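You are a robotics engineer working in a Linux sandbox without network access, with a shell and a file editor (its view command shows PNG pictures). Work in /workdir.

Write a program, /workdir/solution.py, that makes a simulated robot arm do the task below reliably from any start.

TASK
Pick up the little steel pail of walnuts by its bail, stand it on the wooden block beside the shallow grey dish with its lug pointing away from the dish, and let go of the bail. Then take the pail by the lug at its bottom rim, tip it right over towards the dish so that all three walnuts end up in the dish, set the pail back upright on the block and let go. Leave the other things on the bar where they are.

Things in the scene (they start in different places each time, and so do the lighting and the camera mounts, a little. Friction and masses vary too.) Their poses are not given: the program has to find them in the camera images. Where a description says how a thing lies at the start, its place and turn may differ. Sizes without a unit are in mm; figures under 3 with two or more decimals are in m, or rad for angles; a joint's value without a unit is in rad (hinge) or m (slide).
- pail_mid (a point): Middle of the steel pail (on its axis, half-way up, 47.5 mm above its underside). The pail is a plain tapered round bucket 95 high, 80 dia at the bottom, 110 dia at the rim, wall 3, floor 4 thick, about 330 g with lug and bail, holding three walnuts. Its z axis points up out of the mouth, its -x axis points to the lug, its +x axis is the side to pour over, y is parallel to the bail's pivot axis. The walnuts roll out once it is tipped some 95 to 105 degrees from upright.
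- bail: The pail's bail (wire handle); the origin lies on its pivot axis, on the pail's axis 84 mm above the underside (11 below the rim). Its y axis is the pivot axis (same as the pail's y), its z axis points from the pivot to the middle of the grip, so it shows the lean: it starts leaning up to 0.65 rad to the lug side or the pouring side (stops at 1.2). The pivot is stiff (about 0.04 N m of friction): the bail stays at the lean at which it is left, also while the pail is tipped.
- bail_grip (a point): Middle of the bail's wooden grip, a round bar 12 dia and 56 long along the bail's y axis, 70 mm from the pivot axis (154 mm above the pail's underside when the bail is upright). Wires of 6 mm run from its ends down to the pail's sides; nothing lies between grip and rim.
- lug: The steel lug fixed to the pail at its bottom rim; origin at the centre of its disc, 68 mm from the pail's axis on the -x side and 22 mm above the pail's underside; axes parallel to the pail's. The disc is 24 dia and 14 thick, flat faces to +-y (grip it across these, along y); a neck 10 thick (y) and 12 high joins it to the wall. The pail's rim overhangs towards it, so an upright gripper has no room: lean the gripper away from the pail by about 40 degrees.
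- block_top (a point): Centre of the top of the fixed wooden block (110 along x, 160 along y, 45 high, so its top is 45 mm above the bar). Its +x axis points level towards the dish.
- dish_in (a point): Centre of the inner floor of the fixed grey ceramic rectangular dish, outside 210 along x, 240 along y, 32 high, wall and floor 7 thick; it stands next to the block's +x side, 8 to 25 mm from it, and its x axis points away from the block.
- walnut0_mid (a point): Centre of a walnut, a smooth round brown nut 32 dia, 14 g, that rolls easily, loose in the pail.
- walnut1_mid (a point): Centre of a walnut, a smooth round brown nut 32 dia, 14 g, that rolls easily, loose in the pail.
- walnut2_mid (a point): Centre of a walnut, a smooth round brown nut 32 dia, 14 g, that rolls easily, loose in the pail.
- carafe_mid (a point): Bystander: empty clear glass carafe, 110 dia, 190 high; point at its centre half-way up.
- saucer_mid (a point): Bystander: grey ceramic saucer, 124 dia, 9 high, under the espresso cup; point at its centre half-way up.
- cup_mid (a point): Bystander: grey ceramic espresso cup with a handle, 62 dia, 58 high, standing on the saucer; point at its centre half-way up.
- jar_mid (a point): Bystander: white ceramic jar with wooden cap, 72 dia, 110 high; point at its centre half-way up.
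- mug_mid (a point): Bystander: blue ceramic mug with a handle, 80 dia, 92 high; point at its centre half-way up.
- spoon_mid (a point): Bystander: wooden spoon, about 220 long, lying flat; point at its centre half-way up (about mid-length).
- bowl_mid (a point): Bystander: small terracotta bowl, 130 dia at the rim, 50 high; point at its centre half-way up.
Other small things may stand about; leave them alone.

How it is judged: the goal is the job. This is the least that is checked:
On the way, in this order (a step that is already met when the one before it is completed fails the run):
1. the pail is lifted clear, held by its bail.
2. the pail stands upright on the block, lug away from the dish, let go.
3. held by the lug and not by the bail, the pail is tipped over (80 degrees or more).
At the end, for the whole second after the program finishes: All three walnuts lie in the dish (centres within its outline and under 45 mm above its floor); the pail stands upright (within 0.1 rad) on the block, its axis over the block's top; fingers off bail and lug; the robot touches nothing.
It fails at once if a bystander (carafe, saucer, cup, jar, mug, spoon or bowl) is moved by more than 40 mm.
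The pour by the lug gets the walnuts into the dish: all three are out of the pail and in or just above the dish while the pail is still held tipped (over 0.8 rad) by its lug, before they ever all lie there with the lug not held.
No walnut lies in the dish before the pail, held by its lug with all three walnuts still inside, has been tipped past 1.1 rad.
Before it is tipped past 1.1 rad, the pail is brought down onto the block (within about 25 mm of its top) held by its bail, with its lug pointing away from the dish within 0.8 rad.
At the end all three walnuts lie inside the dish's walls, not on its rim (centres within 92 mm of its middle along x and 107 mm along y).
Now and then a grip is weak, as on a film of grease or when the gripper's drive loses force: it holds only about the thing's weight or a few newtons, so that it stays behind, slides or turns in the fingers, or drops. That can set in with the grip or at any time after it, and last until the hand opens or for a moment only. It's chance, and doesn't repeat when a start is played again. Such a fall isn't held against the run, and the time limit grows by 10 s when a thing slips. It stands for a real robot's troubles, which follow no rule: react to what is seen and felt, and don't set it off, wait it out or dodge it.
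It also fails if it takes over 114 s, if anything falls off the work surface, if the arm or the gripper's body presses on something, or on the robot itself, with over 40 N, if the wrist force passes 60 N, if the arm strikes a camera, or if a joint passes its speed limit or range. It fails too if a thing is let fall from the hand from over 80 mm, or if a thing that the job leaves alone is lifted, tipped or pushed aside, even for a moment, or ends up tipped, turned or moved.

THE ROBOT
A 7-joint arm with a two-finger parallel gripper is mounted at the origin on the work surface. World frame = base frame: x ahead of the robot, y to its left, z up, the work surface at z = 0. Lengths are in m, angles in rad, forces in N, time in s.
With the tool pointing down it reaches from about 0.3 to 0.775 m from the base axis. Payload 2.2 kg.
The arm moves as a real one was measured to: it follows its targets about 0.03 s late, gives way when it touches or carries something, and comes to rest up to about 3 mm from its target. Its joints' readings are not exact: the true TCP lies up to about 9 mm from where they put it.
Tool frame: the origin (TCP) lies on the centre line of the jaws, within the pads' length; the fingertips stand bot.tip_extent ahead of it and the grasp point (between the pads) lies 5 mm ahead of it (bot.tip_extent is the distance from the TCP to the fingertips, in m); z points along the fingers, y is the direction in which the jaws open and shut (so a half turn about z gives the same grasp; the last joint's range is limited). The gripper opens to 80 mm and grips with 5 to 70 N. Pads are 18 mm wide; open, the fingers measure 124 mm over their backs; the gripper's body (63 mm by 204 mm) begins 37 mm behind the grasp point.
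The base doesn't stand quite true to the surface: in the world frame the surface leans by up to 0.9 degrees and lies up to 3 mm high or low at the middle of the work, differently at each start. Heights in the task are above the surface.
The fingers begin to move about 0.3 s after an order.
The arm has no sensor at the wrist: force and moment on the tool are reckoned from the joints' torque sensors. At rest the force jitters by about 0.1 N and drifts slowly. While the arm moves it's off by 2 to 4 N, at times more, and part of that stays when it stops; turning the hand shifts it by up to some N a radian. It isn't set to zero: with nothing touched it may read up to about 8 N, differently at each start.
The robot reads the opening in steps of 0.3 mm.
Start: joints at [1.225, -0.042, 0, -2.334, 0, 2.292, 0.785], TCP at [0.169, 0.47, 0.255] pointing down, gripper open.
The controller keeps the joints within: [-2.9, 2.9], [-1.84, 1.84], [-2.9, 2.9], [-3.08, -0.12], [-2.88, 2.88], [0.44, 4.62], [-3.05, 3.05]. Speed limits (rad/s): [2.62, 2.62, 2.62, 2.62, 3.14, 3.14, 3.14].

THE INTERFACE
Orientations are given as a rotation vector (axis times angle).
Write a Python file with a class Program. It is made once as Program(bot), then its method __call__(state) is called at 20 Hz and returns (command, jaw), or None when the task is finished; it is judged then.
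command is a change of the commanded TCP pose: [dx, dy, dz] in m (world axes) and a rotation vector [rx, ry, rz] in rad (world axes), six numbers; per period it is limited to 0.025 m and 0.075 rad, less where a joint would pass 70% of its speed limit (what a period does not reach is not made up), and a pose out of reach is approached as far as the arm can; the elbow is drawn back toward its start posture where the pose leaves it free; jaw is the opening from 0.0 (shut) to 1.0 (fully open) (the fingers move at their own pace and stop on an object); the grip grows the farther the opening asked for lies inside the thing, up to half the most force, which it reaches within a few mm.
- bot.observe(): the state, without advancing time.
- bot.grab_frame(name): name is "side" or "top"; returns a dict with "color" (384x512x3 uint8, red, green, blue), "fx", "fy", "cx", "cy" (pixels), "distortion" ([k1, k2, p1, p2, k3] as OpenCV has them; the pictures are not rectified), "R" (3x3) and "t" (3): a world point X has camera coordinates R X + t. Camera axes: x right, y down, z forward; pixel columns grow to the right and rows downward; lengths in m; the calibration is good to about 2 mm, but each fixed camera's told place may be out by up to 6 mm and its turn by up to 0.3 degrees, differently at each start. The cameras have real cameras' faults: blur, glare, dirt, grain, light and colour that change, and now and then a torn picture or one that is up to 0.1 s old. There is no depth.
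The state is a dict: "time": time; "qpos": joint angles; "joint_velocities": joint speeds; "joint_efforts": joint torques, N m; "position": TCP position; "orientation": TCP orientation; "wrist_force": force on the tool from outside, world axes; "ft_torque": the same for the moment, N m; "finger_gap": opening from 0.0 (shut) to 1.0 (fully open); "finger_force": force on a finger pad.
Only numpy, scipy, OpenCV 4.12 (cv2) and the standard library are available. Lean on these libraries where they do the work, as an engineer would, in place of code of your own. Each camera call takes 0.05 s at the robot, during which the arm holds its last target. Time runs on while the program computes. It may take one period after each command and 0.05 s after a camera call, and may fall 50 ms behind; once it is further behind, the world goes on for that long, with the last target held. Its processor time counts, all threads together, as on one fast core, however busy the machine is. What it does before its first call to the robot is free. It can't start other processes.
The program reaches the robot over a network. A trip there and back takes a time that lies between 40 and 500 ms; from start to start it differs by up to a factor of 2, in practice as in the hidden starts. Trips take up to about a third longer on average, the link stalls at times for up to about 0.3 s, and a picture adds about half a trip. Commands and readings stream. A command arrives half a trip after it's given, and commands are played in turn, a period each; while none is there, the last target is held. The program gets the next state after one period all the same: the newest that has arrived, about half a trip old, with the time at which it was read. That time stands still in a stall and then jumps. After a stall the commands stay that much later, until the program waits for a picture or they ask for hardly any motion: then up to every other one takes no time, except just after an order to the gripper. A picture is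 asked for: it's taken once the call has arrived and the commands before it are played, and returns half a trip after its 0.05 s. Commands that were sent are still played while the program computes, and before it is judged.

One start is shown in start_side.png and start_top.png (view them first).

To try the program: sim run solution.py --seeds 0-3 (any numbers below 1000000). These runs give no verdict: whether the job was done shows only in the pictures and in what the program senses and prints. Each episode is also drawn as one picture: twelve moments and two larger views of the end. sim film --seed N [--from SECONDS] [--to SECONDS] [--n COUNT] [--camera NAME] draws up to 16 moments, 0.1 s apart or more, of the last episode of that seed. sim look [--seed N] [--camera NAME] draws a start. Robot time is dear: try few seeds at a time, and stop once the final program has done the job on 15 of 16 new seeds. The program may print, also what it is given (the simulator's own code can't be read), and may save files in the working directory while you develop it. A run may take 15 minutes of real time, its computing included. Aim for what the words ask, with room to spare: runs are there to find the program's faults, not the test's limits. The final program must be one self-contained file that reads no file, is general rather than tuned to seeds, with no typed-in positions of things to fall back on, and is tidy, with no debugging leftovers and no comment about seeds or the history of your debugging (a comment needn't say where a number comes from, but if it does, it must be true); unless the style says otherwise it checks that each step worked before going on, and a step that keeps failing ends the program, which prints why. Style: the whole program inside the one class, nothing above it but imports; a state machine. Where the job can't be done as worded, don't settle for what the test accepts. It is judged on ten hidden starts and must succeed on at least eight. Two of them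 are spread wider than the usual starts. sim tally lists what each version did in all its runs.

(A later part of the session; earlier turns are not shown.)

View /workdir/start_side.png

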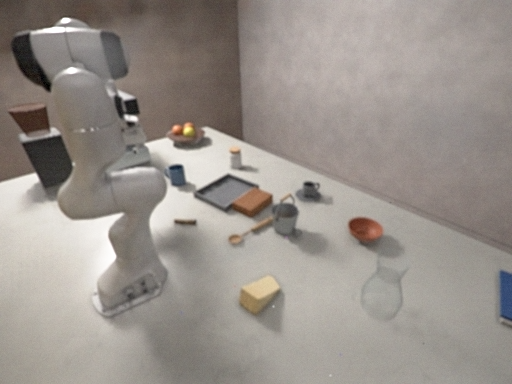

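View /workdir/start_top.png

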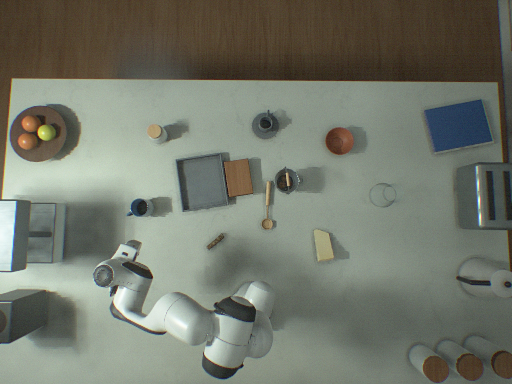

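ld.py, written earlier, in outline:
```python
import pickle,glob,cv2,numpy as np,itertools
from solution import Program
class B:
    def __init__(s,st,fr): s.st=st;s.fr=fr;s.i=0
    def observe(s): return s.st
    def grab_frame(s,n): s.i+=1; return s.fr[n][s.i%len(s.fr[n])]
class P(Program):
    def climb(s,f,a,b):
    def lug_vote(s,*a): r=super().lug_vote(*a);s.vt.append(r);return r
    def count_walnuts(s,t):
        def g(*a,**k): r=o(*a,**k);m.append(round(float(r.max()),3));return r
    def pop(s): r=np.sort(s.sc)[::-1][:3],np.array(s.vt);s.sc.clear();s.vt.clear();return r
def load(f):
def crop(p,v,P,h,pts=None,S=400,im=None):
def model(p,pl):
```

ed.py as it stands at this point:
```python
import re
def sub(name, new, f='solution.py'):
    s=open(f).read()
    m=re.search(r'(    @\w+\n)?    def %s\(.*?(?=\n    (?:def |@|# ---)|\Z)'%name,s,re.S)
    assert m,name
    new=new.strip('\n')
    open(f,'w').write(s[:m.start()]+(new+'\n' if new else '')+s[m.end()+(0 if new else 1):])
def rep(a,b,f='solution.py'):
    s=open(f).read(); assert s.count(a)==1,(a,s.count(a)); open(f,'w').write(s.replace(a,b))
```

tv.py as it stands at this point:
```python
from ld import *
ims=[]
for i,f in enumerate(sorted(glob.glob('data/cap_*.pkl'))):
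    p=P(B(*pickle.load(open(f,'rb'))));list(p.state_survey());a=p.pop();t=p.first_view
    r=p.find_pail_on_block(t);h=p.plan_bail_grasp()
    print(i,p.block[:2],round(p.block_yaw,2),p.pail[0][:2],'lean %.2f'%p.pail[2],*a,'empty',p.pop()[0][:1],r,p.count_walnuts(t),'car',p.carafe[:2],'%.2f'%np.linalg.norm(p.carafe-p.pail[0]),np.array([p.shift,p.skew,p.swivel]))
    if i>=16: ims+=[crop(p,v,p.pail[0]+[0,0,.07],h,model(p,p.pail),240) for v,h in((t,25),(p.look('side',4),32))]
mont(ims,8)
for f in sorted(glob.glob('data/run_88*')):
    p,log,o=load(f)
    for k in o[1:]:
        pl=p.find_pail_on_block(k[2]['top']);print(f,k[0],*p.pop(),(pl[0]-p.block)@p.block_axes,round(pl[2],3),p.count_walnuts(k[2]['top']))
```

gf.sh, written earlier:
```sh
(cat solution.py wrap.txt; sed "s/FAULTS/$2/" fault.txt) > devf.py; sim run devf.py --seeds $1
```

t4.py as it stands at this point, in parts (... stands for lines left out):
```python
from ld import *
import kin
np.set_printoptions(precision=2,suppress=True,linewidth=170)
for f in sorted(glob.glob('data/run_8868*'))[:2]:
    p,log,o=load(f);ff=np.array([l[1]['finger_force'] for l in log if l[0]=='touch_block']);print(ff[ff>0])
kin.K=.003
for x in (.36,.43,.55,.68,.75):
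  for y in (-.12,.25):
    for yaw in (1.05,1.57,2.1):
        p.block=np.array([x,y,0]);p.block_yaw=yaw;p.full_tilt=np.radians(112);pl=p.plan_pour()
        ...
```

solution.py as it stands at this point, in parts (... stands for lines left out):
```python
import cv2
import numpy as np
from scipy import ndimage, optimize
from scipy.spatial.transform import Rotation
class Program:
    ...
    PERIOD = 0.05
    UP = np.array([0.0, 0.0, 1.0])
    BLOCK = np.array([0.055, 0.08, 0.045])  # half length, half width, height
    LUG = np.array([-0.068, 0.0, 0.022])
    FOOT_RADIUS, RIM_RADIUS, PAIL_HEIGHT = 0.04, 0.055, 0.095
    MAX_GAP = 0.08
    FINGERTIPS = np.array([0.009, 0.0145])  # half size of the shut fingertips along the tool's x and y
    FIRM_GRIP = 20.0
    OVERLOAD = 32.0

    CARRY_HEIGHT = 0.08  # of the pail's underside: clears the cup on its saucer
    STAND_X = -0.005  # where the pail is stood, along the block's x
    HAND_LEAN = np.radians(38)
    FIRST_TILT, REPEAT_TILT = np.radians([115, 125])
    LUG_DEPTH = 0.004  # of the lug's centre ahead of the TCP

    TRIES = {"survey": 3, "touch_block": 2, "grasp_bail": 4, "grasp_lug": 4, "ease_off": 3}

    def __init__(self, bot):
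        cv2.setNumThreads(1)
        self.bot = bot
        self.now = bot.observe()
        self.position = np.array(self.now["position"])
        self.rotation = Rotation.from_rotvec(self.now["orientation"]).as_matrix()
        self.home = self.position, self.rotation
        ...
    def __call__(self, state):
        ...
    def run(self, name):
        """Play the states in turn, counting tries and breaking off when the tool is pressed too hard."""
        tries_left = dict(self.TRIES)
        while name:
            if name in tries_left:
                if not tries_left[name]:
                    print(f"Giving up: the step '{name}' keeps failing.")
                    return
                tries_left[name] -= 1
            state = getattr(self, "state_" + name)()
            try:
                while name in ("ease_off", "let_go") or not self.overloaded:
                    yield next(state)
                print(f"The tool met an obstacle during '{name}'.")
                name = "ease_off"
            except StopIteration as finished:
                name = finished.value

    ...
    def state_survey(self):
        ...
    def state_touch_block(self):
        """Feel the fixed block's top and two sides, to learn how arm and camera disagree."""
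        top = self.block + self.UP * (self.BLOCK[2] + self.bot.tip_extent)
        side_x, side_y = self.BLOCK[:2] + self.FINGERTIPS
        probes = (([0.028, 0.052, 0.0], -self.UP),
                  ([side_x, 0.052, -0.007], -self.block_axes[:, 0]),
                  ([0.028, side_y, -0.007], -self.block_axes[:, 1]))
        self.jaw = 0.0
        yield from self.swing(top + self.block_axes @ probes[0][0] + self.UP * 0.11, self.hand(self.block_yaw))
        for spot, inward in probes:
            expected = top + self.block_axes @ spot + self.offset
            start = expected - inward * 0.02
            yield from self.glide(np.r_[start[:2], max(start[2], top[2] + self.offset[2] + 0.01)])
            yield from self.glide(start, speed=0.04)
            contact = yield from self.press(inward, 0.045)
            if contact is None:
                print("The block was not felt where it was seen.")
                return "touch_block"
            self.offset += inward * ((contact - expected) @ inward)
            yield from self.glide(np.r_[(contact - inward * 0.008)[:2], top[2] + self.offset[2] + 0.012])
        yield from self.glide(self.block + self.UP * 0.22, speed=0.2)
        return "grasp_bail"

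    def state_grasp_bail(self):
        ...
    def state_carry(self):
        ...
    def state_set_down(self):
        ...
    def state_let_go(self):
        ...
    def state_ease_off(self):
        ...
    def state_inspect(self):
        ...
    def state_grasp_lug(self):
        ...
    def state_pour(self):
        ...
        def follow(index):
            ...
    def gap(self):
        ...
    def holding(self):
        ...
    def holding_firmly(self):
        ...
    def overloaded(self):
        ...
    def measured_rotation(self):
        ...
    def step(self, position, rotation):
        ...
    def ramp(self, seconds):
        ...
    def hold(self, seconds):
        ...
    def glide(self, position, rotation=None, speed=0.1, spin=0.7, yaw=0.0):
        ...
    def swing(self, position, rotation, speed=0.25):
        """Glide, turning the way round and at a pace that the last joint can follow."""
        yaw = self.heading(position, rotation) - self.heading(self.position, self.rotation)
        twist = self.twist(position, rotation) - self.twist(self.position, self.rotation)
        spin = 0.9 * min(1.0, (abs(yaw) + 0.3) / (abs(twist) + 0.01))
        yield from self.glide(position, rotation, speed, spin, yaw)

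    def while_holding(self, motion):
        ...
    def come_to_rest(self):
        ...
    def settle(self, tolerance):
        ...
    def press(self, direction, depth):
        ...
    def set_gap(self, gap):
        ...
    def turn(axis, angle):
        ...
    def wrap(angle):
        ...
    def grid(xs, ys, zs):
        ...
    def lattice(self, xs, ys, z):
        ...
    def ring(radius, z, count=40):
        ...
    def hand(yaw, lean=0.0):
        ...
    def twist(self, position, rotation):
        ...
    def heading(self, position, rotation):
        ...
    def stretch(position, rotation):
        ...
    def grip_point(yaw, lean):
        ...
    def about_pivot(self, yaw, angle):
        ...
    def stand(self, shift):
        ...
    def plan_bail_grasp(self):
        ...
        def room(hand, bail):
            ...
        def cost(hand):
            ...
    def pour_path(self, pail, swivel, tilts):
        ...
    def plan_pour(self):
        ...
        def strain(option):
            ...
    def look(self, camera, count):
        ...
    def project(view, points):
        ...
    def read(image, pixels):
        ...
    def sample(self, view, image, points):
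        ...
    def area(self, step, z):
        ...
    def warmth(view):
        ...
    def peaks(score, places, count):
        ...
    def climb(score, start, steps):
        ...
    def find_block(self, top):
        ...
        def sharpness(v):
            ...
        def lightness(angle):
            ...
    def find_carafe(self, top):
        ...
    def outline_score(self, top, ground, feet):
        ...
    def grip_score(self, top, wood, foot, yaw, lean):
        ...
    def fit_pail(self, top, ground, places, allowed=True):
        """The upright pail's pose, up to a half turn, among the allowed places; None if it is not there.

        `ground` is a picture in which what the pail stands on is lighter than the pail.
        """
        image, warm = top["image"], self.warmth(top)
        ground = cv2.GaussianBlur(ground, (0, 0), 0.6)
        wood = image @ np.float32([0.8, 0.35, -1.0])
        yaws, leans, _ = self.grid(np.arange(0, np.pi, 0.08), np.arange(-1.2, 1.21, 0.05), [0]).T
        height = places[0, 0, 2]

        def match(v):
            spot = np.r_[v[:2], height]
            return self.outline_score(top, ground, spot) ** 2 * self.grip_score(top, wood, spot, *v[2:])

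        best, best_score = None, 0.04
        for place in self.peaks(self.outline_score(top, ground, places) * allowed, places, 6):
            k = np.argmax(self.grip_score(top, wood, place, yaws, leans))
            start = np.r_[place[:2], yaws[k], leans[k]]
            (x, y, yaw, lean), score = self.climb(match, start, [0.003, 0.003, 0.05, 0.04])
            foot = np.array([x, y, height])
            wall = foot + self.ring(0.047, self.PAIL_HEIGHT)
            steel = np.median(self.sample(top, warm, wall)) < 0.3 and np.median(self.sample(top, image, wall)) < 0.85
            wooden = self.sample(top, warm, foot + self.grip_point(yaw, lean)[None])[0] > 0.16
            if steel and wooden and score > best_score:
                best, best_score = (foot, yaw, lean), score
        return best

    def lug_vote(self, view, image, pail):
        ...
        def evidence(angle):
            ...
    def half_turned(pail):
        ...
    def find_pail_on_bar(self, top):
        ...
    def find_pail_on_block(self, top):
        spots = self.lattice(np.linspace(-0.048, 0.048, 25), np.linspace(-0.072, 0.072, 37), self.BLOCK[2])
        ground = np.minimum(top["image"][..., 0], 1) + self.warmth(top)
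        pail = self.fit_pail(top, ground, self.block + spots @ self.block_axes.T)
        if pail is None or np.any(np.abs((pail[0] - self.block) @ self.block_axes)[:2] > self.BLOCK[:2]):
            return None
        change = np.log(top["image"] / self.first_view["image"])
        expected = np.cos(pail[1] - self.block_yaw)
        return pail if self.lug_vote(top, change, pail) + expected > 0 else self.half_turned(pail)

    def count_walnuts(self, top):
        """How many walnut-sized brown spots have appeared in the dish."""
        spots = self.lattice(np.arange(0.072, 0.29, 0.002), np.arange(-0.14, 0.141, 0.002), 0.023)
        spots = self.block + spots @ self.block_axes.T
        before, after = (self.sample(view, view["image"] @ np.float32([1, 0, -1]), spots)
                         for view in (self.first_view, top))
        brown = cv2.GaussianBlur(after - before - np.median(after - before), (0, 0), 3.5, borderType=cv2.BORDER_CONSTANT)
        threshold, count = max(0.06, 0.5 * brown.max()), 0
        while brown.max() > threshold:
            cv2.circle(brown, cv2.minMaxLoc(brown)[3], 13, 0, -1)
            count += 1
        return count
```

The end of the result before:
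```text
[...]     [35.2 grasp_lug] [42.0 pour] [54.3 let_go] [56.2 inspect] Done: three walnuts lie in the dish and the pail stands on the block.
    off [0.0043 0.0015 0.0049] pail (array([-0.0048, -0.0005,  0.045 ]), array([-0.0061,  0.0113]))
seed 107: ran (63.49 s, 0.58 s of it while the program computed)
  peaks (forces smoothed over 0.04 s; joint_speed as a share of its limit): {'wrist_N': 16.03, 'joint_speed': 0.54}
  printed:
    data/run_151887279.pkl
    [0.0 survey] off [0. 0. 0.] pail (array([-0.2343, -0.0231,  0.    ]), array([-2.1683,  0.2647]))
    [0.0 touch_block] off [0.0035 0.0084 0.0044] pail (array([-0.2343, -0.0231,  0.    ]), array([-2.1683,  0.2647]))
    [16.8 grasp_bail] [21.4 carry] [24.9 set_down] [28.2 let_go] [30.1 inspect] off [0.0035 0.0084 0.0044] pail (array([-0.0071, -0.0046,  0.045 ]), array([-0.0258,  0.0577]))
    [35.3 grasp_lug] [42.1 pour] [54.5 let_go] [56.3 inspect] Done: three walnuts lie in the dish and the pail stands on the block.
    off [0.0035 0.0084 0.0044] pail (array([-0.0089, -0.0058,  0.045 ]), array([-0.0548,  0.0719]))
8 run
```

```bash
cd /workdir; cat > t6.py <<'E'
from ld import *
ims=[]
for f in sorted(glob.glob('data/run_151*')):
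    p,log,o=load(f)
    v=np.array([l[1]['joint_velocities'] for l in log])/np.array([2.62]*4+[3.14]*3);i,j=np.unravel_index(abs(v).argmax(),v.shape);q=np.array([l[1]['qpos'] for l in log])
    print(f,p.block,round(p.block_yaw,2),log[i][0],'%.1f'%log[i][1]['time'],j,v[i,j].round(2),q.min(0).round(1),q.max(0).round(1))
    for k in o[1:]:
        pl=p.find_pail_on_block(k[2]['top']);print('   ',*p.pop(),round(pl[2],2))
        ims.append(crop(p,k[2]['top'],p.block+p.block_axes@[.09,0,.04],50,model(p,pl),420))
mont(ims,4)
E
python3 t6.py
```

View /workdir/z.png

```text
data/run_151461866.pkl [ 0.469 -0.072  0.   ] 1.63 inspect 34.0 6 0.54 [-0.7 -0.7 -0.7 -2.8 -1.1  1.6 -2.8] [ 1.2  0.5  1.2 -1.8  0.8  3.   0.8]
    [0.17  0.016 0.014] [0.505] 0.96
    [0.184 0.048 0.019] [0.627] 0.03
data/run_151462203.pkl [0.584 0.072 0.   ] 1.45 inspect 56.5 6 0.47 [-0.5 -0.4 -0.5 -2.7 -0.7  1.4 -1.6] [ 1.2  1.   1.  -1.3  1.   2.8  0.9]
    [0.152 0.017 0.012] [2.036] 0.07
    [0.161 0.011 0.006] [2.073] 0.06
data/run_151463203.pkl [0.431 0.07  0.   ] 1.78 inspect 59.0 6 0.55 [-0.6 -0.6 -0.7 -2.9 -1.   1.5 -1.9] [ 1.2  0.4  1.  -1.9  0.8  3.1  0.9]
    [0.095 0.006 0.006] [0.413] 0.01
    [0.138 0.005 0.004] [0.416] 0.02
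data/run_151464850.pkl [ 0.551 -0.071  0.   ] 1.3 grasp_bail 21.5 6 -0.49 [-0.7 -0.6 -0.7 -2.8 -0.7  1.4 -1.6] [ 1.2  0.9  1.  -1.5  1.   2.9  0.8]
    [0.117 0.026 0.013] [0.882] 0.02
    [0.157 0.021 0.01 ] [0.939] 0.06
data/run_151841844.pkl [0.499 0.026 0.   ] 1.35 grasp_bail 19.3 6 -0.7 [-0.5 -0.6 -0.7 -2.8 -0.7  1.3 -2.8] [ 1.2  0.8  1.  -1.6  1.1  2.9  0.8]
    [0.169 0.012 0.012] [1.718] 0.12
    [0.192 0.008 0.008] [1.347] 0.12
data/run_151844559.pkl [0.468 0.189 0.   ] 1.58 inspect 55.4 6 0.58 [-0.4 -0.4 -0.5 -2.7 -0.7  1.3 -1.9] [ 1.2  0.9  0.9 -1.5  1.2  2.9  0.8]
    [0.134 0.012 0.009] [1.433] 0.09
    [0.154 0.008 0.008] [1.871] 0.08
data/run_151873690.pkl [ 0.547 -0.01   0.   ] 1.54 carry 25.6 6 0.54 [-0.7 -0.5 -0.7 -2.7 -0.9  1.6 -1.7] [ 1.2  0.8  1.  -1.   0.8  2.9  1. ]
    [0.128 0.03  0.012] [0.072] 0.0
    [0.143 0.032 0.009] [1.214] 0.01
data/run_151887279.pkl [0.522 0.001 0.   ] 1.71 grasp_lug 37.1 6 -0.54 [-0.6 -0.5 -0.5 -2.7 -1.   1.6 -2.7] [ 1.2  0.6  1.  -1.7  0.7  2.9  0.8]
    [0.101 0.02  0.018] [1.203] 0.06
    [0.1   0.02  0.018] [0.404] 0.07
```

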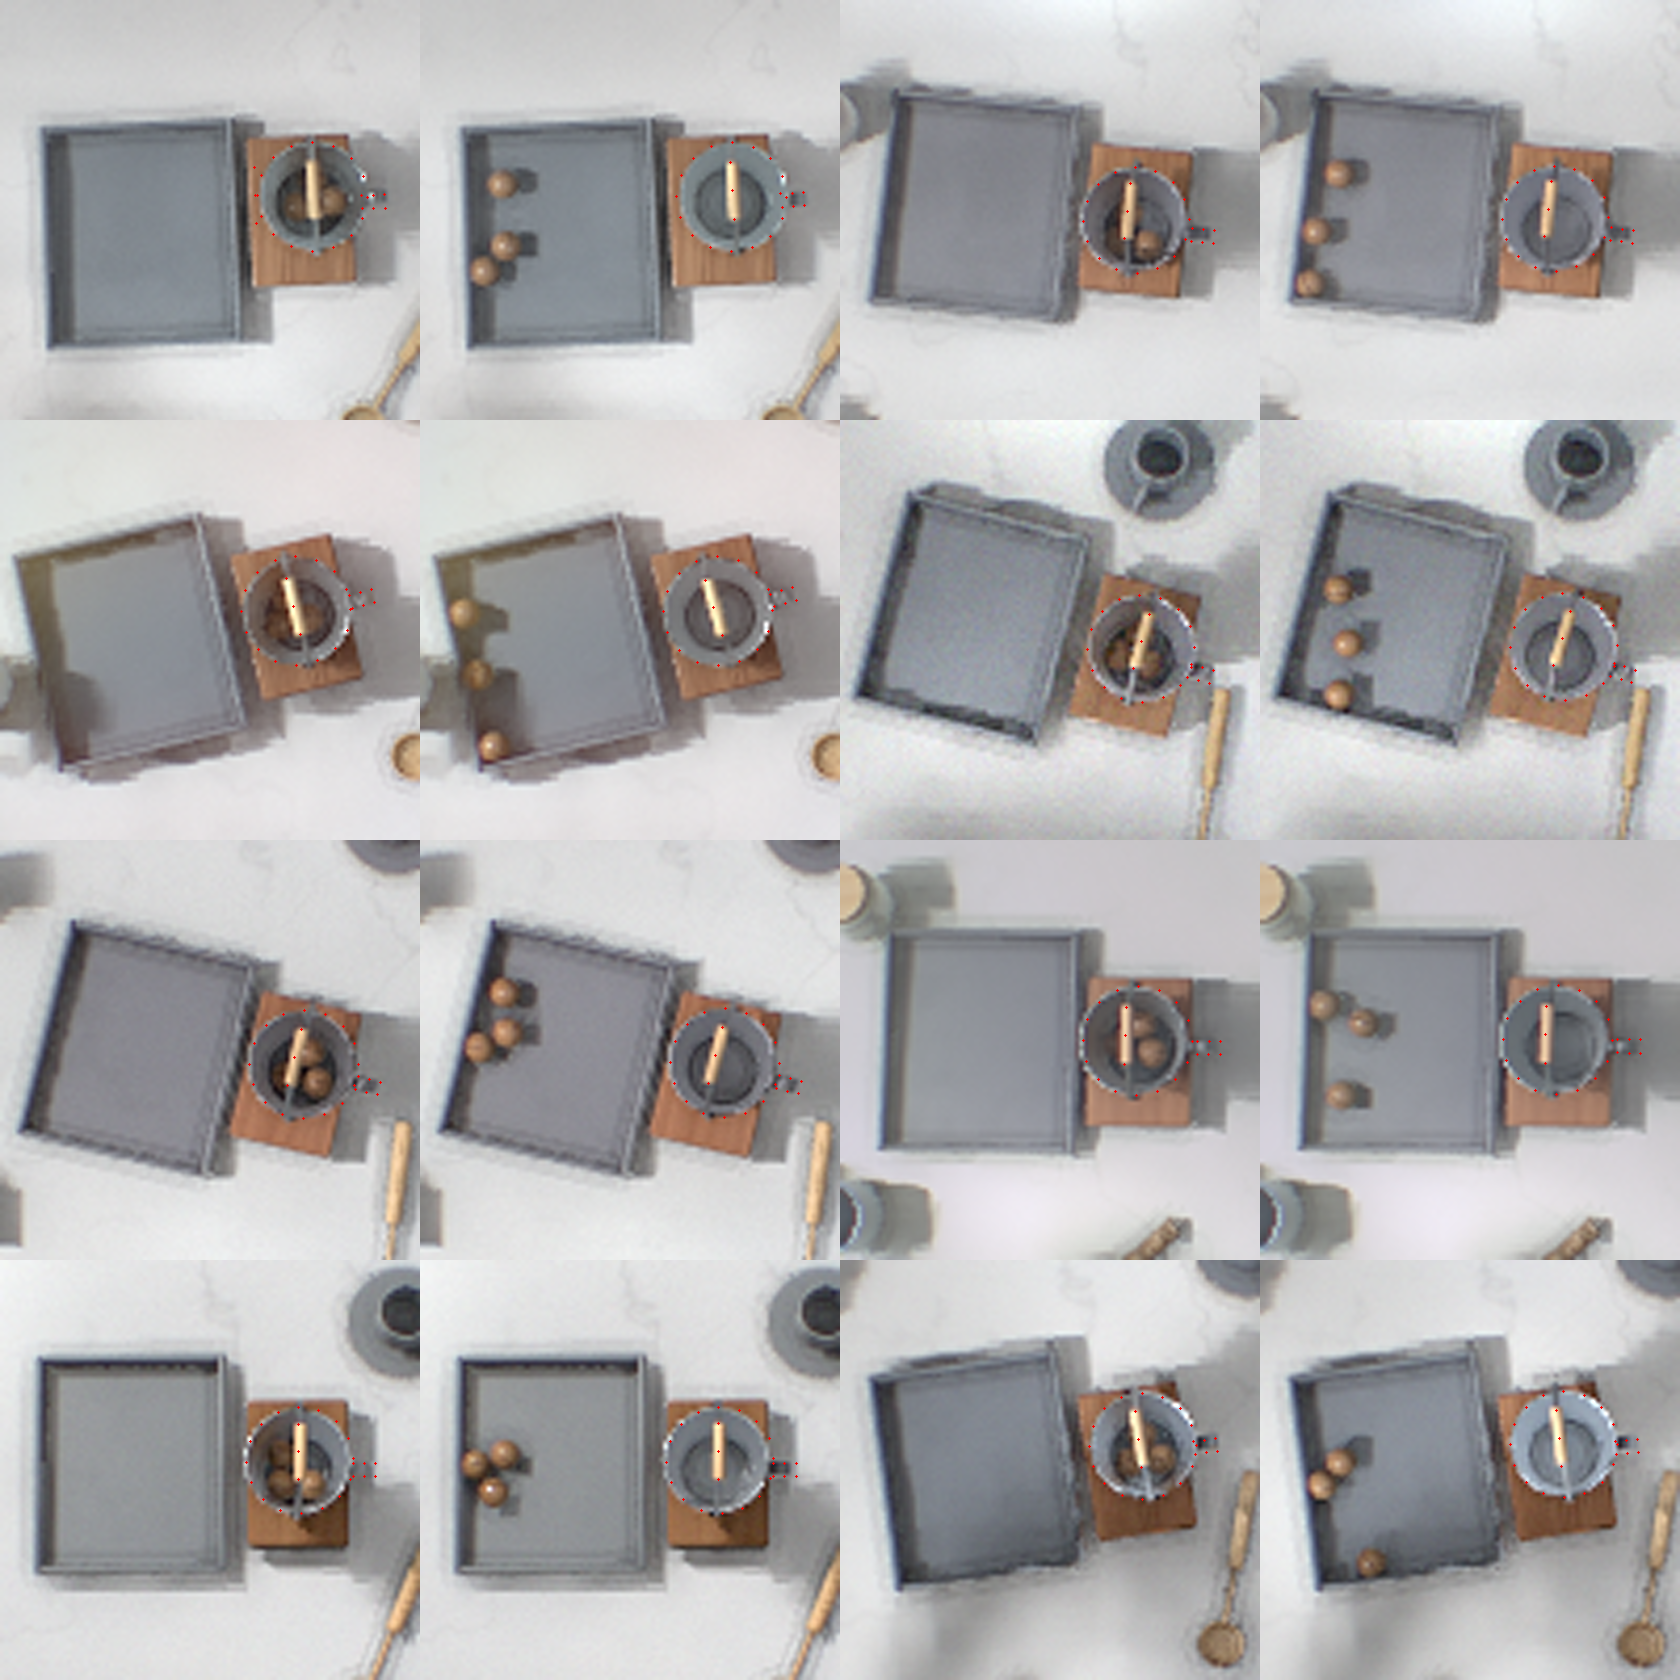

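```bash
cd /workdir; cat > e6.py <<'E'
from ed import *
rep("        wood = image @ np.float32([0.8, 0.35, -1.0])\n","        wood = image @ np.float32([0.8, 0.35, -1.0])\n        wood *= np.clip(image[..., 1] / 0.75, 0.6, 1)  # the grip is paler than block and walnuts\n")
rep("        expected = np.cos(pail[1] - self.block_yaw)\n","        expected = 1.3 * np.cos(pail[1] - self.block_yaw)  # in the pail's shadow the lug may hardly show\n")
rep("spin = 0.9 * min","spin = 0.85 * min")
rep("inward * 0.02\n","inward * 0.022\n");rep("self.press(inward, 0.045)","self.press(inward, 0.052)")
E
python3 e6.py; python3 t6.py | grep -v data; python3 tv.py | cut -c1-135 | awk 'NR<=40' | sed 's/.*lean/lean/' | sort -k3 | head -12; python3 tv.py | tail -12; cat > t7.py <<'E'
from ld import *
ims=[]
for f in sorted(glob.glob('data/run_151*')+glob.glob('data/run_144*')+glob.glob('data/run_8868*')):
    p,log,o=load(f);r=[]
    for n in ('carry','pour'):
        a=np.array([[l[1]['finger_force'],l[1]['finger_gap']*80] for l in log if l[0]==n and l[3]==0]);r+=[a.min(0),a.max(0)]
    fz=np.array([l[1]['wrist_force'][2] for l in log if l[0]=='pour'])
    print(f,*r,(fz.max()-fz[0]).round(1))
    if '8868' not in f: ims.append(cv2.resize(np.clip(128+300*(o[-1][2]['top']['image']-o[0][2]['top']['image']),0,255).astype(np.uint8)[80:280,110:420,::-1],None,fx=1.6,fy=1.6))
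mont(ims,4)
E
python3 t7.py
```

View /workdir/z.png

```text
    [0.188 0.016 0.015] [0.536] 0.05
    [0.187 0.049 0.019] [0.624] 0.03
    [0.163 0.018 0.013] [2.1] 0.06
    [0.163 0.011 0.005] [2.124] 0.05
    [0.111 0.005 0.004] [0.285] 0.01
    [0.147 0.004 0.003] [0.373] 0.02
    [0.135 0.026 0.013] [0.959] 0.02
    [0.158 0.021 0.01 ] [0.916] 0.06
    [0.181 0.013 0.009] [1.715] 0.12
    [0.194 0.006 0.006] [1.367] 0.12
    [0.14  0.01  0.008] [1.476] 0.08
    [0.155 0.008 0.007] [1.859] 0.08
    [0.14  0.031 0.01 ] [0.092] 0.01
    [0.144 0.032 0.006] [1.159] 0.01
    [0.117 0.02  0.019] [1.522] 0.05
    [0.1   0.02  0.015] [0.409] 0.07
lean -0.49 [0.084 0.024 0.02 ] [-1.289  0.214] empty [0.012] None (0, 0.0) car [ 0.444 -0.54 ] 0.4
lean -0.47 [0.084 0.029 0.02 ] [-1.064 -0.692] empty [0.012] None (0, 0.0) car [ 0.412 -0.544] 0.
lean -0.10 [0.087 0.033 0.032] [-3.134 -0.657] empty [0.024] None (0, 0.0) car [ 0.356 -0.516] 0.
lean -0.59 [0.097 0.026 0.02 ] [ 0.966 -0.217] empty [0.009] None (0, 0.0) car [ 0.388 -0.588] 0
lean 0.40 [0.102 0.029 0.018] [1.917 1.344] empty [0.012] None (0, 0.0) car [ 0.412 -0.552] 0.26 
lean 0.35 [0.104 0.027 0.026] [1.842 0.153] empty [0.017] None (0, 0.0) car [ 0.436 -0.528] 0.1
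lean 0.34 [0.107 0.033 0.027] [ 1.306 -0.157] empty [0.01] None (0, 0.0) car [ 0.412 -0.58 ] 0.51 
lean 0.19 [0.111 0.025 0.013] [-1.811 -0.851] empty [0.004] None (0, 0.0) car [ 0.456 -0.512] 0
lean -0.52 [0.114 0.035 0.025] [2.512 0.678] empty [0.01] None (0, 0.0) car [ 0.42  -0.548] 0.40 
lean -0.20 [0.115 0.025 0.015] [-2.821 -1.018] empty [0.01] None (0, 0.0) car [ 0.388 -0.616] 0
lean 0.21 [0.117 0.04  0.036] [-2.222 -2.063] empty [0.007] None (0, 0.0) car [ 0.388 -0.528] 0
lean 0.26 [0.122 0.022 0.016] [ 2.798 -0.085] empty [0.007] None (0, 0.0) car [ 0.412 -0.548] 0.2
data/run_884191207.pkl inspect [0.163 0.007 0.006] [2.373] [-0.024  0.003  0.045] 0.342 (0, 0.004)
data/run_884191979.pkl inspect [0.128 0.02  0.017] [1.748] [ 0.009 -0.     0.045] -0.043 (0, 0.018)
data/run_884197190.pkl inspect [0.137 0.011 0.01 ] [2.249] [-0.001  0.015  0.045] 0.054 (0, 0.021)
data/run_884198524.pkl inspect [0.087 0.025 0.01 ] [1.636] [0.001 0.002 0.045] 0.02 (0, 0.003)
data/run_886861979.pkl inspect [0.147 0.032 0.008] [1.65] [-0.001 -0.     0.045] 0.028 (0, 0.025)
data/run_886861979.pkl verify [0.174 0.019 0.005] [1.043] [-0.001 -0.     0.045] 0.034 (3, 0.311)
data/run_886868524.pkl inspect [0.093 0.023 0.011] [1.504] [-0.004 -0.004  0.045] 0.066 (0, 0.005)
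data/run_886868524.pkl verify [0.106 0.008 0.008] [1.146] [-0.007 -0.006  0.045] 0.11 (3, 0.278)
data/run_886871207.pkl inspect [0.133 0.009 0.008] [1.949] [-0.002  0.002  0.045] 0.023 (0, 0.004)
data/run_886871207.pkl verify [0.157 0.011 0.007] [1.901] [-0.003  0.003  0.045] 0.04 (3, 0.229)
data/run_886877190.pkl inspect [0.106 0.008 0.007] [2.873] [ 0.    -0.007  0.045] 0.014 (0, 0.024)
data/run_886877190.pkl verify [0.11  0.018 0.005] [2.291] [-0.001 -0.01   0.045] 0.034 (3, 0.261)
data/run_144401207.pkl [34.963 11.019] [34.968 11.019] [34.306 13.774] [34.999 13.774] 1.3
data/run_144401979.pkl [34.996 11.019] [34.998 11.019] [34.604 13.774] [35.004 13.774] 0.2
data/run_144407190.pkl [34.943 11.019] [34.944 11.019] [34.967 13.774] [35.008 13.774] 2.6
data/run_144408524.pkl [34.583 11.019] [34.606 11.019] [34.615 13.774] [35.005 13.774] 3.5
data/run_151461866.pkl [34.758 10.769] [34.773 10.769] [34.782 13.774] [35.01  13.774] 2.4
data/run_151462203.pkl [34.731 11.019] [34.746 11.019] [34.596 13.774] [35.003 13.774] 2.9
data/run_151463203.pkl [34.943 11.019] [34.945 11.019] [34.891 13.774] [35.005 13.774] 1.3
data/run_151464850.pkl [34.998 11.019] [35.    11.019] [34.729 13.774] [35.004 13.774] 2.4
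data/run_151841844.pkl [34.949 11.019] [34.953 11.019] [25.467 13.774] [35.003 13.774] 1.8
data/run_151844559.pkl [34.939 11.019] [34.946 11.019] [34.782 13.774] [35.012 13.774] 2.8
data/run_151873690.pkl [34.807 11.019] [34.815 11.019] [34.564 13.774] [35.002 13.774] 1.5
data/run_151887279.pkl [34.821 11.019] [34.83  11.019] [34.725 13.774] [35.005 13.774] 2.1
data/run_886861979.pkl [34.995 11.019] [34.996 11.019] [34.781 13.774] [35.008 13.774] 1.5
data/run_886868524.pkl [34.586 11.019] [34.602 11.019] [34.63  13.774] [35.002 13.774] 1.4
data/run_886871207.pkl [34.965 11.019] [34.969 11.019] [34.892 13.774] [35.005 13.774] 2.3
data/run_886877190.pkl [34.939 11.019] [34.941 11.019] [34.885 13.774] [35.007 13.774] 2.0
```

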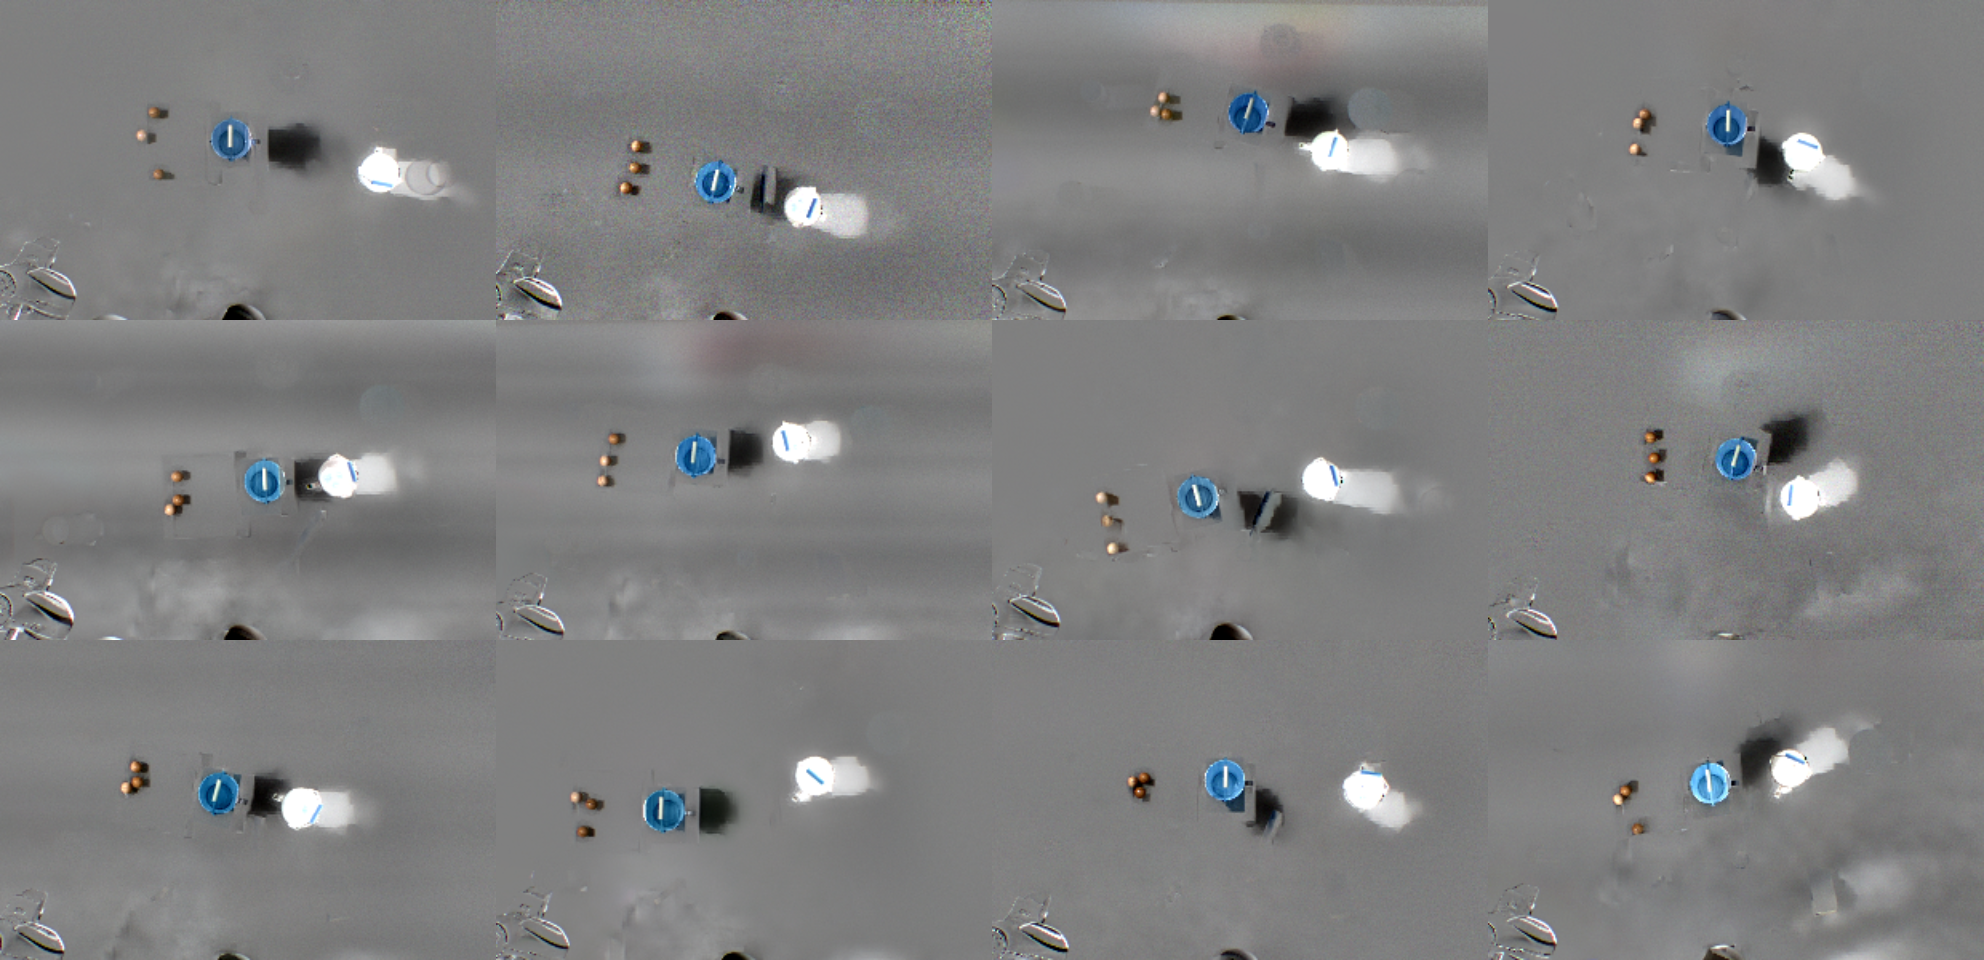

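```bash
cd /workdir; cat >> fault.txt <<'E'
    def state_touch_block(s):
        if s.f[0] == 'flip': s.pail = s.half_turned(s.pail)
        if s.f[0] == 'swivel': s.shift, s.swivel = 0.02, 0.9
        return (yield from super().state_touch_block())
E
sh gf.sh 2-5 "{'1979':('pour',15,999,13.88),'1207':('pour',36,8,20),'7190':('swivel',0,0,0),'8524':('flip',0,0,0)}" | grep -v -e drawn -e survey -e touch_
```

```text
seed 2: ran (61.31 s, 0.68 s of it while the program computed)
  peaks (forces smoothed over 0.04 s; joint_speed as a share of its limit): {'wrist_N': 17.6, 'joint_speed': 0.56}
  printed:
    data/run_156211979.pkl
    FAULT ('pour', 15, 999, 13.88)
    [16.4 grasp_bail] [21.9 carry] [24.7 set_down] [27.2 let_go] [29.1 inspect] off [-0.0047 -0.0032  0.0037] pail (array([-0.0066,  0.0005,  0.045 ]), array([0.0111, 0.0396]))
    [33.6 grasp_lug] [40.2 pour] [52.5 let_go] ff [34.9 34.9  2.2  1.3  2.7  1.3  1.6  2.   2.   2.4  2.3  2.3  1.4  3.2  2.3  1.8]
    [54.3 inspect] Done: three walnuts lie in the dish and the pail stands on the block.
    off [-0.0047 -0.0032  0.0037] pail (array([-0.0029, -0.0001,  0.045 ]), array([0.052 , 0.0878]))
seed 3: ran (101.18 s, 0.97 s of it while the program computed)
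  peaks (forces smoothed over 0.04 s; joint_speed as a share of its limit): {'wrist_N': 17.22, 'joint_speed': 0.48}
  printed:
    data/run_156211207.pkl
    FAULT ('pour', 36, 8, 20)
    [18.4 grasp_bail] [24.2 carry] [28.0 set_down] [30.9 let_go] [32.8 inspect] off [0.0042 0.0029 0.0025] pail (array([-0.008 ,  0.0019,  0.045 ]), array([-0.0129,  0.0467]))
    [37.3 grasp_lug] [44.2 pour] The hold on the lug failed; turning back.
    [49.1 let_go] ff [35.]
    [51.1 inspect] off [0.0042 0.0029 0.0025] pail (array([ 0.0439, -0.0007,  0.045 ]), array([ 0.1074, -0.0151]))
    [56.9 grasp_bail] [62.5 carry] [63.4 set_down] [66.2 let_go] [68.0 inspect] off [0.0042 0.0029 0.0025] pail (array([-0.0017, -0.0013,  0.045 ]), array([-0.0018, -0.0398]))
    [72.5 grasp_lug] [79.2 pour] [91.5 let_go] [93.5 inspect] Done: three walnuts lie in the dish and the pail stands on the block.
    off [0.0042 0.0029 0.0025] pail (array([-0.0017, -0.0007,  0.045 ]), array([-0.0169, -0.0436]))
seed 4: ran (68.19 s, 0.66 s of it while the program computed)
  peaks (forces smoothed over 0.04 s; joint_speed as a share of its limit): {'wrist_N': 17.27, 'joint_speed': 0.5}
  printed:
    data/run_156217190.pkl
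    FAULT ('swivel', 0, 0, 0)
    [19.1 grasp_bail] [24.5 carry] [29.4 set_down] [32.3 let_go] [33.8 inspect] off [ 0.0105 -0.0024  0.0086] pail (array([-0.0062,  0.0143,  0.045 ]), array([-0.0193,  0.0447]))
    [39.0 grasp_lug] [46.0 pour] [58.4 let_go] [60.2 inspect] Done: three walnuts lie in the dish and the pail stands on the block.
    off [ 0.0105 -0.0024  0.0086] pail (array([-0.007 ,  0.0105,  0.045 ]), array([-0.0142,  0.0039]))
seed 5: ran (85.68 s, 0.74 s of it while the program computed)
  peaks (forces smoothed over 0.04 s; joint_speed as a share of its limit): {'wrist_N': 15.05, 'joint_speed': 0.58}
  printed:
    data/run_156218524.pkl
    FAULT ('flip', 0, 0, 0)
    [19.0 grasp_bail] [23.5 carry] [26.3 set_down] [29.3 let_go] [31.2 inspect] off [ 0.006  -0.0033  0.0048] pail (array([-0.0066,  0.0009,  0.045 ]), array([-3.122 , -0.0129]))
    [35.8 grasp_bail] [42.1 carry] [46.3 set_down] [49.5 let_go] [51.4 inspect] off [ 0.006  -0.0033  0.0048] pail (array([-0.0095, -0.0031,  0.045 ]), array([-0.0209,  0.0698]))
    [56.9 grasp_lug] [63.8 pour] [76.1 let_go] [77.9 inspect] Done: three walnuts lie in the dish and the pail stands on the block.
    off [ 0.006  -0.0033  0.0048] pail (array([-0.0108, -0.0045,  0.045 ]), array([-0.0439,  0.0874]))
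4 run
```

```bash
cd /workdir; cat > e7.py <<'E'
from ed import *
rep('while name in ("ease_off", "let_go") or not self.overloaded:','while name in self.UNGUARDED or not self.overloaded:')
rep('''"ease_off": 3}
''','''"ease_off": 3}
    UNGUARDED = ("touch_block", "ease_off", "let_go")  # these stop at contact, or move away from it, by themselves
''')
rep('''        brown = cv2.GaussianBlur(after - before - np.median(after - before), (0, 0), 3.5, borderType=cv2.BORDER_CONSTANT)
''','''        change = after - before
        brown = cv2.GaussianBlur(change - np.median(change), (0, 0), 3.5, borderType=cv2.BORDER_CONSTANT)
''')
E
python3 e7.py; awk 'length>120' solution.py; sim run solution.py --seeds 200-207
```

```text
        neck = self.carafe - foot + np.vstack([self.ring(r, z) for r, z in ((0.03, 0.14), (0.035, 0.165), (0.042, 0.19))])
seed 200: ran (60.47 s, 0.69 s of it while the program computed)
  peaks (forces smoothed over 0.04 s; joint_speed as a share of its limit): {'wrist_N': 9.64, 'joint_speed': 0.46}
  printed:
    Done: three walnuts lie in the dish and the pail stands on the block.
seed 201: ran (61.71 s, 0.6 s of it while the program computed)
  peaks (forces smoothed over 0.04 s; joint_speed as a share of its limit): {'wrist_N': 16.03, 'joint_speed': 0.59}
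  printed:
    Done: three walnuts lie in the dish and the pail stands on the block.
seed 202: ran (63.15 s, 0.71 s of it while the program computed)
  peaks (forces smoothed over 0.04 s; joint_speed as a share of its limit): {'wrist_N': 10.86, 'joint_speed': 0.66}
  printed:
    Done: three walnuts lie in the dish and the pail stands on the block.
seed 203: ran (67.58 s, 0.62 s of it while the program computed)
  peaks (forces smoothed over 0.04 s; joint_speed as a share of its limit): {'wrist_N': 22.08, 'joint_speed': 0.47}
  printed:
    Done: three walnuts lie in the dish and the pail stands on the block.
seed 204: ran (64.77 s, 0.53 s of it while the program computed)
  peaks (forces smoothed over 0.04 s; joint_speed as a share of its limit): {'wrist_N': 12.75, 'joint_speed': 0.47}
  printed:
    Done: three walnuts lie in the dish and the pail stands on the block.
seed 205: ran (66.04 s, 0.57 s of it while the program computed)
  peaks (forces smoothed over 0.04 s; joint_speed as a share of its limit): {'wrist_N': 10.28, 'joint_speed': 0.5}
  printed:
    Done: three walnuts lie in the dish and the pail stands on the block.
seed 206: ran (63.06 s, 0.63 s of it while the program computed)
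  peaks (forces smoothed over 0.04 s; joint_speed as a share of its limit): {'wrist_N': 13.7, 'joint_speed': 0.55}
  printed:
    Done: three walnuts lie in the dish and the pail stands on the block.
seed 207: ran (65.02 s, 0.62 s of it while the program computed)
  peaks (forces smoothed over 0.04 s; joint_speed as a share of its limit): {'wrist_N': 15.8, 'joint_speed': 0.5}
  printed:
    Done: three walnuts lie in the dish and the pail stands on the block.
seed 200 drawn, picture: /workdir/pics/film_78_200.png
seed 201 drawn, picture: /workdir/pics/film_78_201.png
seed 202 drawn, picture: /workdir/pics/film_78_202.png
seed 203 drawn, picture: /workdir/pics/film_78_203.png
seed 204 drawn, picture: /workdir/pics/film_78_204.png
seed 205 drawn, picture: /workdir/pics/film_78_205.png
seed 206 drawn, picture: /workdir/pics/film_78_206.png
seed 207 drawn, picture: /workdir/pics/film_78_207.png
8 run
```

```bash
cd /workdir; sim run solution.py --seeds 208-215 | grep -v -e drawn -e printed; python3 - <<'E'
import cv2,glob,numpy as np
ims=[]
for s in range(200,216):
    im=cv2.imread(glob.glob(f'pics/film_*_{s}.png')[-1])[790:1030,140:480];im=cv2.resize(im,None,fx=1.45,fy=1.45,interpolation=cv2.INTER_CUBIC);cv2.putText(im,str(s),(5,20),0,.6,(0,255,255),2);ims.append(im)
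cv2.imwrite('z.png',np.vstack([np.hstack(ims[i:i+4]) for i in range(0,16,4)]))
E
sim tally
```

View /workdir/z.png

```text
seed 208: ran (65.09 s, 0.6 s of it while the program computed)
  peaks (forces smoothed over 0.04 s; joint_speed as a share of its limit): {'wrist_N': 17.75, 'joint_speed': 0.53}
    Done: three walnuts lie in the dish and the pail stands on the block.
seed 209: ran (61.7 s, 0.66 s of it while the program computed)
  peaks (forces smoothed over 0.04 s; joint_speed as a share of its limit): {'wrist_N': 15.88, 'joint_speed': 0.53}
    Done: three walnuts lie in the dish and the pail stands on the block.
seed 210: ran (59.03 s, 0.67 s of it while the program computed)
  peaks (forces smoothed over 0.04 s; joint_speed as a share of its limit): {'wrist_N': 8.54, 'joint_speed': 0.62}
    Done: three walnuts lie in the dish and the pail stands on the block.
seed 211: ran (64.04 s, 0.65 s of it while the program computed)
  peaks (forces smoothed over 0.04 s; joint_speed as a share of its limit): {'wrist_N': 17.81, 'joint_speed': 0.46}
    Done: three walnuts lie in the dish and the pail stands on the block.
seed 212: ran (62.88 s, 0.58 s of it while the program computed)
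  peaks (forces smoothed over 0.04 s; joint_speed as a share of its limit): {'wrist_N': 9.14, 'joint_speed': 0.5}
    Done: three walnuts lie in the dish and the pail stands on the block.
seed 213: ran (61.74 s, 0.55 s of it while the program computed)
  peaks (forces smoothed over 0.04 s; joint_speed as a share of its limit): {'wrist_N': 11.14, 'joint_speed': 0.52}
    Done: three walnuts lie in the dish and the pail stands on the block.
seed 214: ran (62.32 s, 0.58 s of it while the program computed)
  peaks (forces smoothed over 0.04 s; joint_speed as a share of its limit): {'wrist_N': 12.73, 'joint_speed': 0.51}
    Done: three walnuts lie in the dish and the pail stands on the block.
seed 215: ran (66.31 s, 0.62 s of it while the program computed)
  peaks (forces smoothed over 0.04 s; joint_speed as a share of its limit): {'wrist_N': 16.1, 'joint_speed': 0.55}
    Done: three walnuts lie in the dish and the pail stands on the block.
8 run
version 1, cap.py: 16 runs, on seeds 0-15; peak wrist force 0 N, highest fall 0 mm, largest shift of a thing to be left alone 0 mm
version 2, dev.py: 2 runs, on seeds 0-1; peak wrist force 51 N, highest fall 14 mm, largest shift of a thing to be left alone 32 mm
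version 3, dev.py: 4 runs, on seeds 2-5; peak wrist force 15 N, highest fall 0 mm, largest shift of a thing to be left alone 0 mm
version 4, dev.py: 4 runs, on seeds 2-5; peak wrist force 24 N, highest fall 36 mm, largest shift of a thing to be left alone 0 mm
version 5, cap.py: 24 runs, on seeds 16-39; peak wrist force 0 N, highest fall 0 mm, largest shift of a thing to be left alone 0 mm
version 6, dev.py: 4 runs, on seeds 2-5; peak wrist force 20 N, highest fall 28 mm, largest shift of a thing to be left alone 0 mm
version 7, devf.py: 4 runs, on seeds 2-5; peak wrist force 19 N, highest fall 59 mm, largest shift of a thing to be left alone 0 mm
version 8, dev.py: 8 runs, on seeds 100-107; peak wrist force 22 N, highest fall 32 mm, largest shift of a thing to be left alone 0 mm
version 9, devf.py: 4 runs, on seeds 2-5; peak wrist force 18 N, highest fall 19 mm, largest shift of a thing to be left alone 0 mm
version 10, solution.py as it stands: 16 runs, on seeds 200-215; peak wrist force 22 N, highest fall 44 mm, largest shift of a thing to be left alone 0 mm
```

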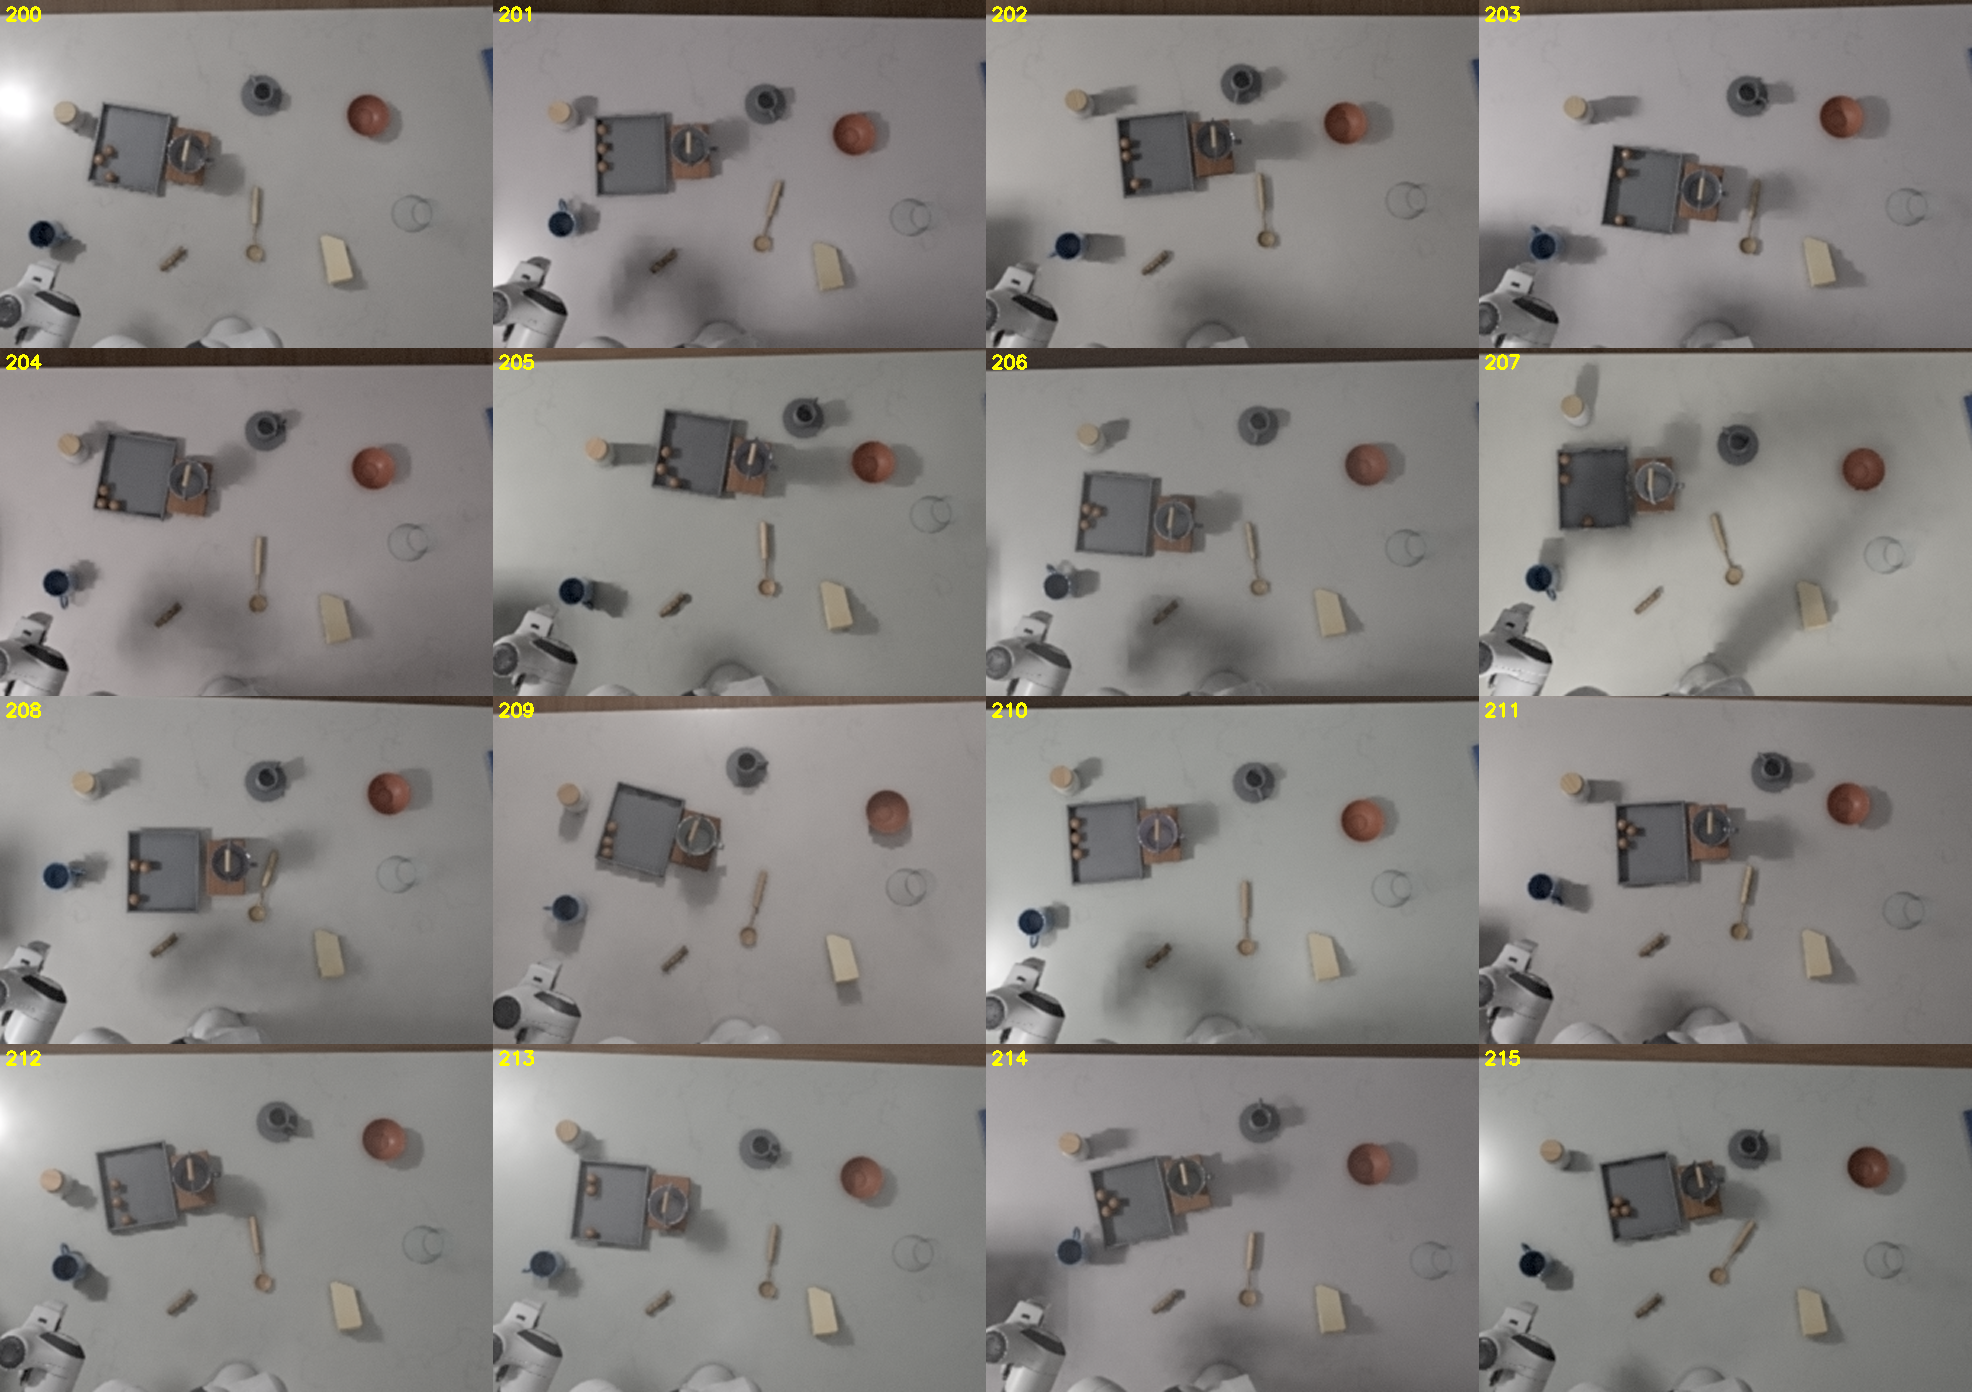

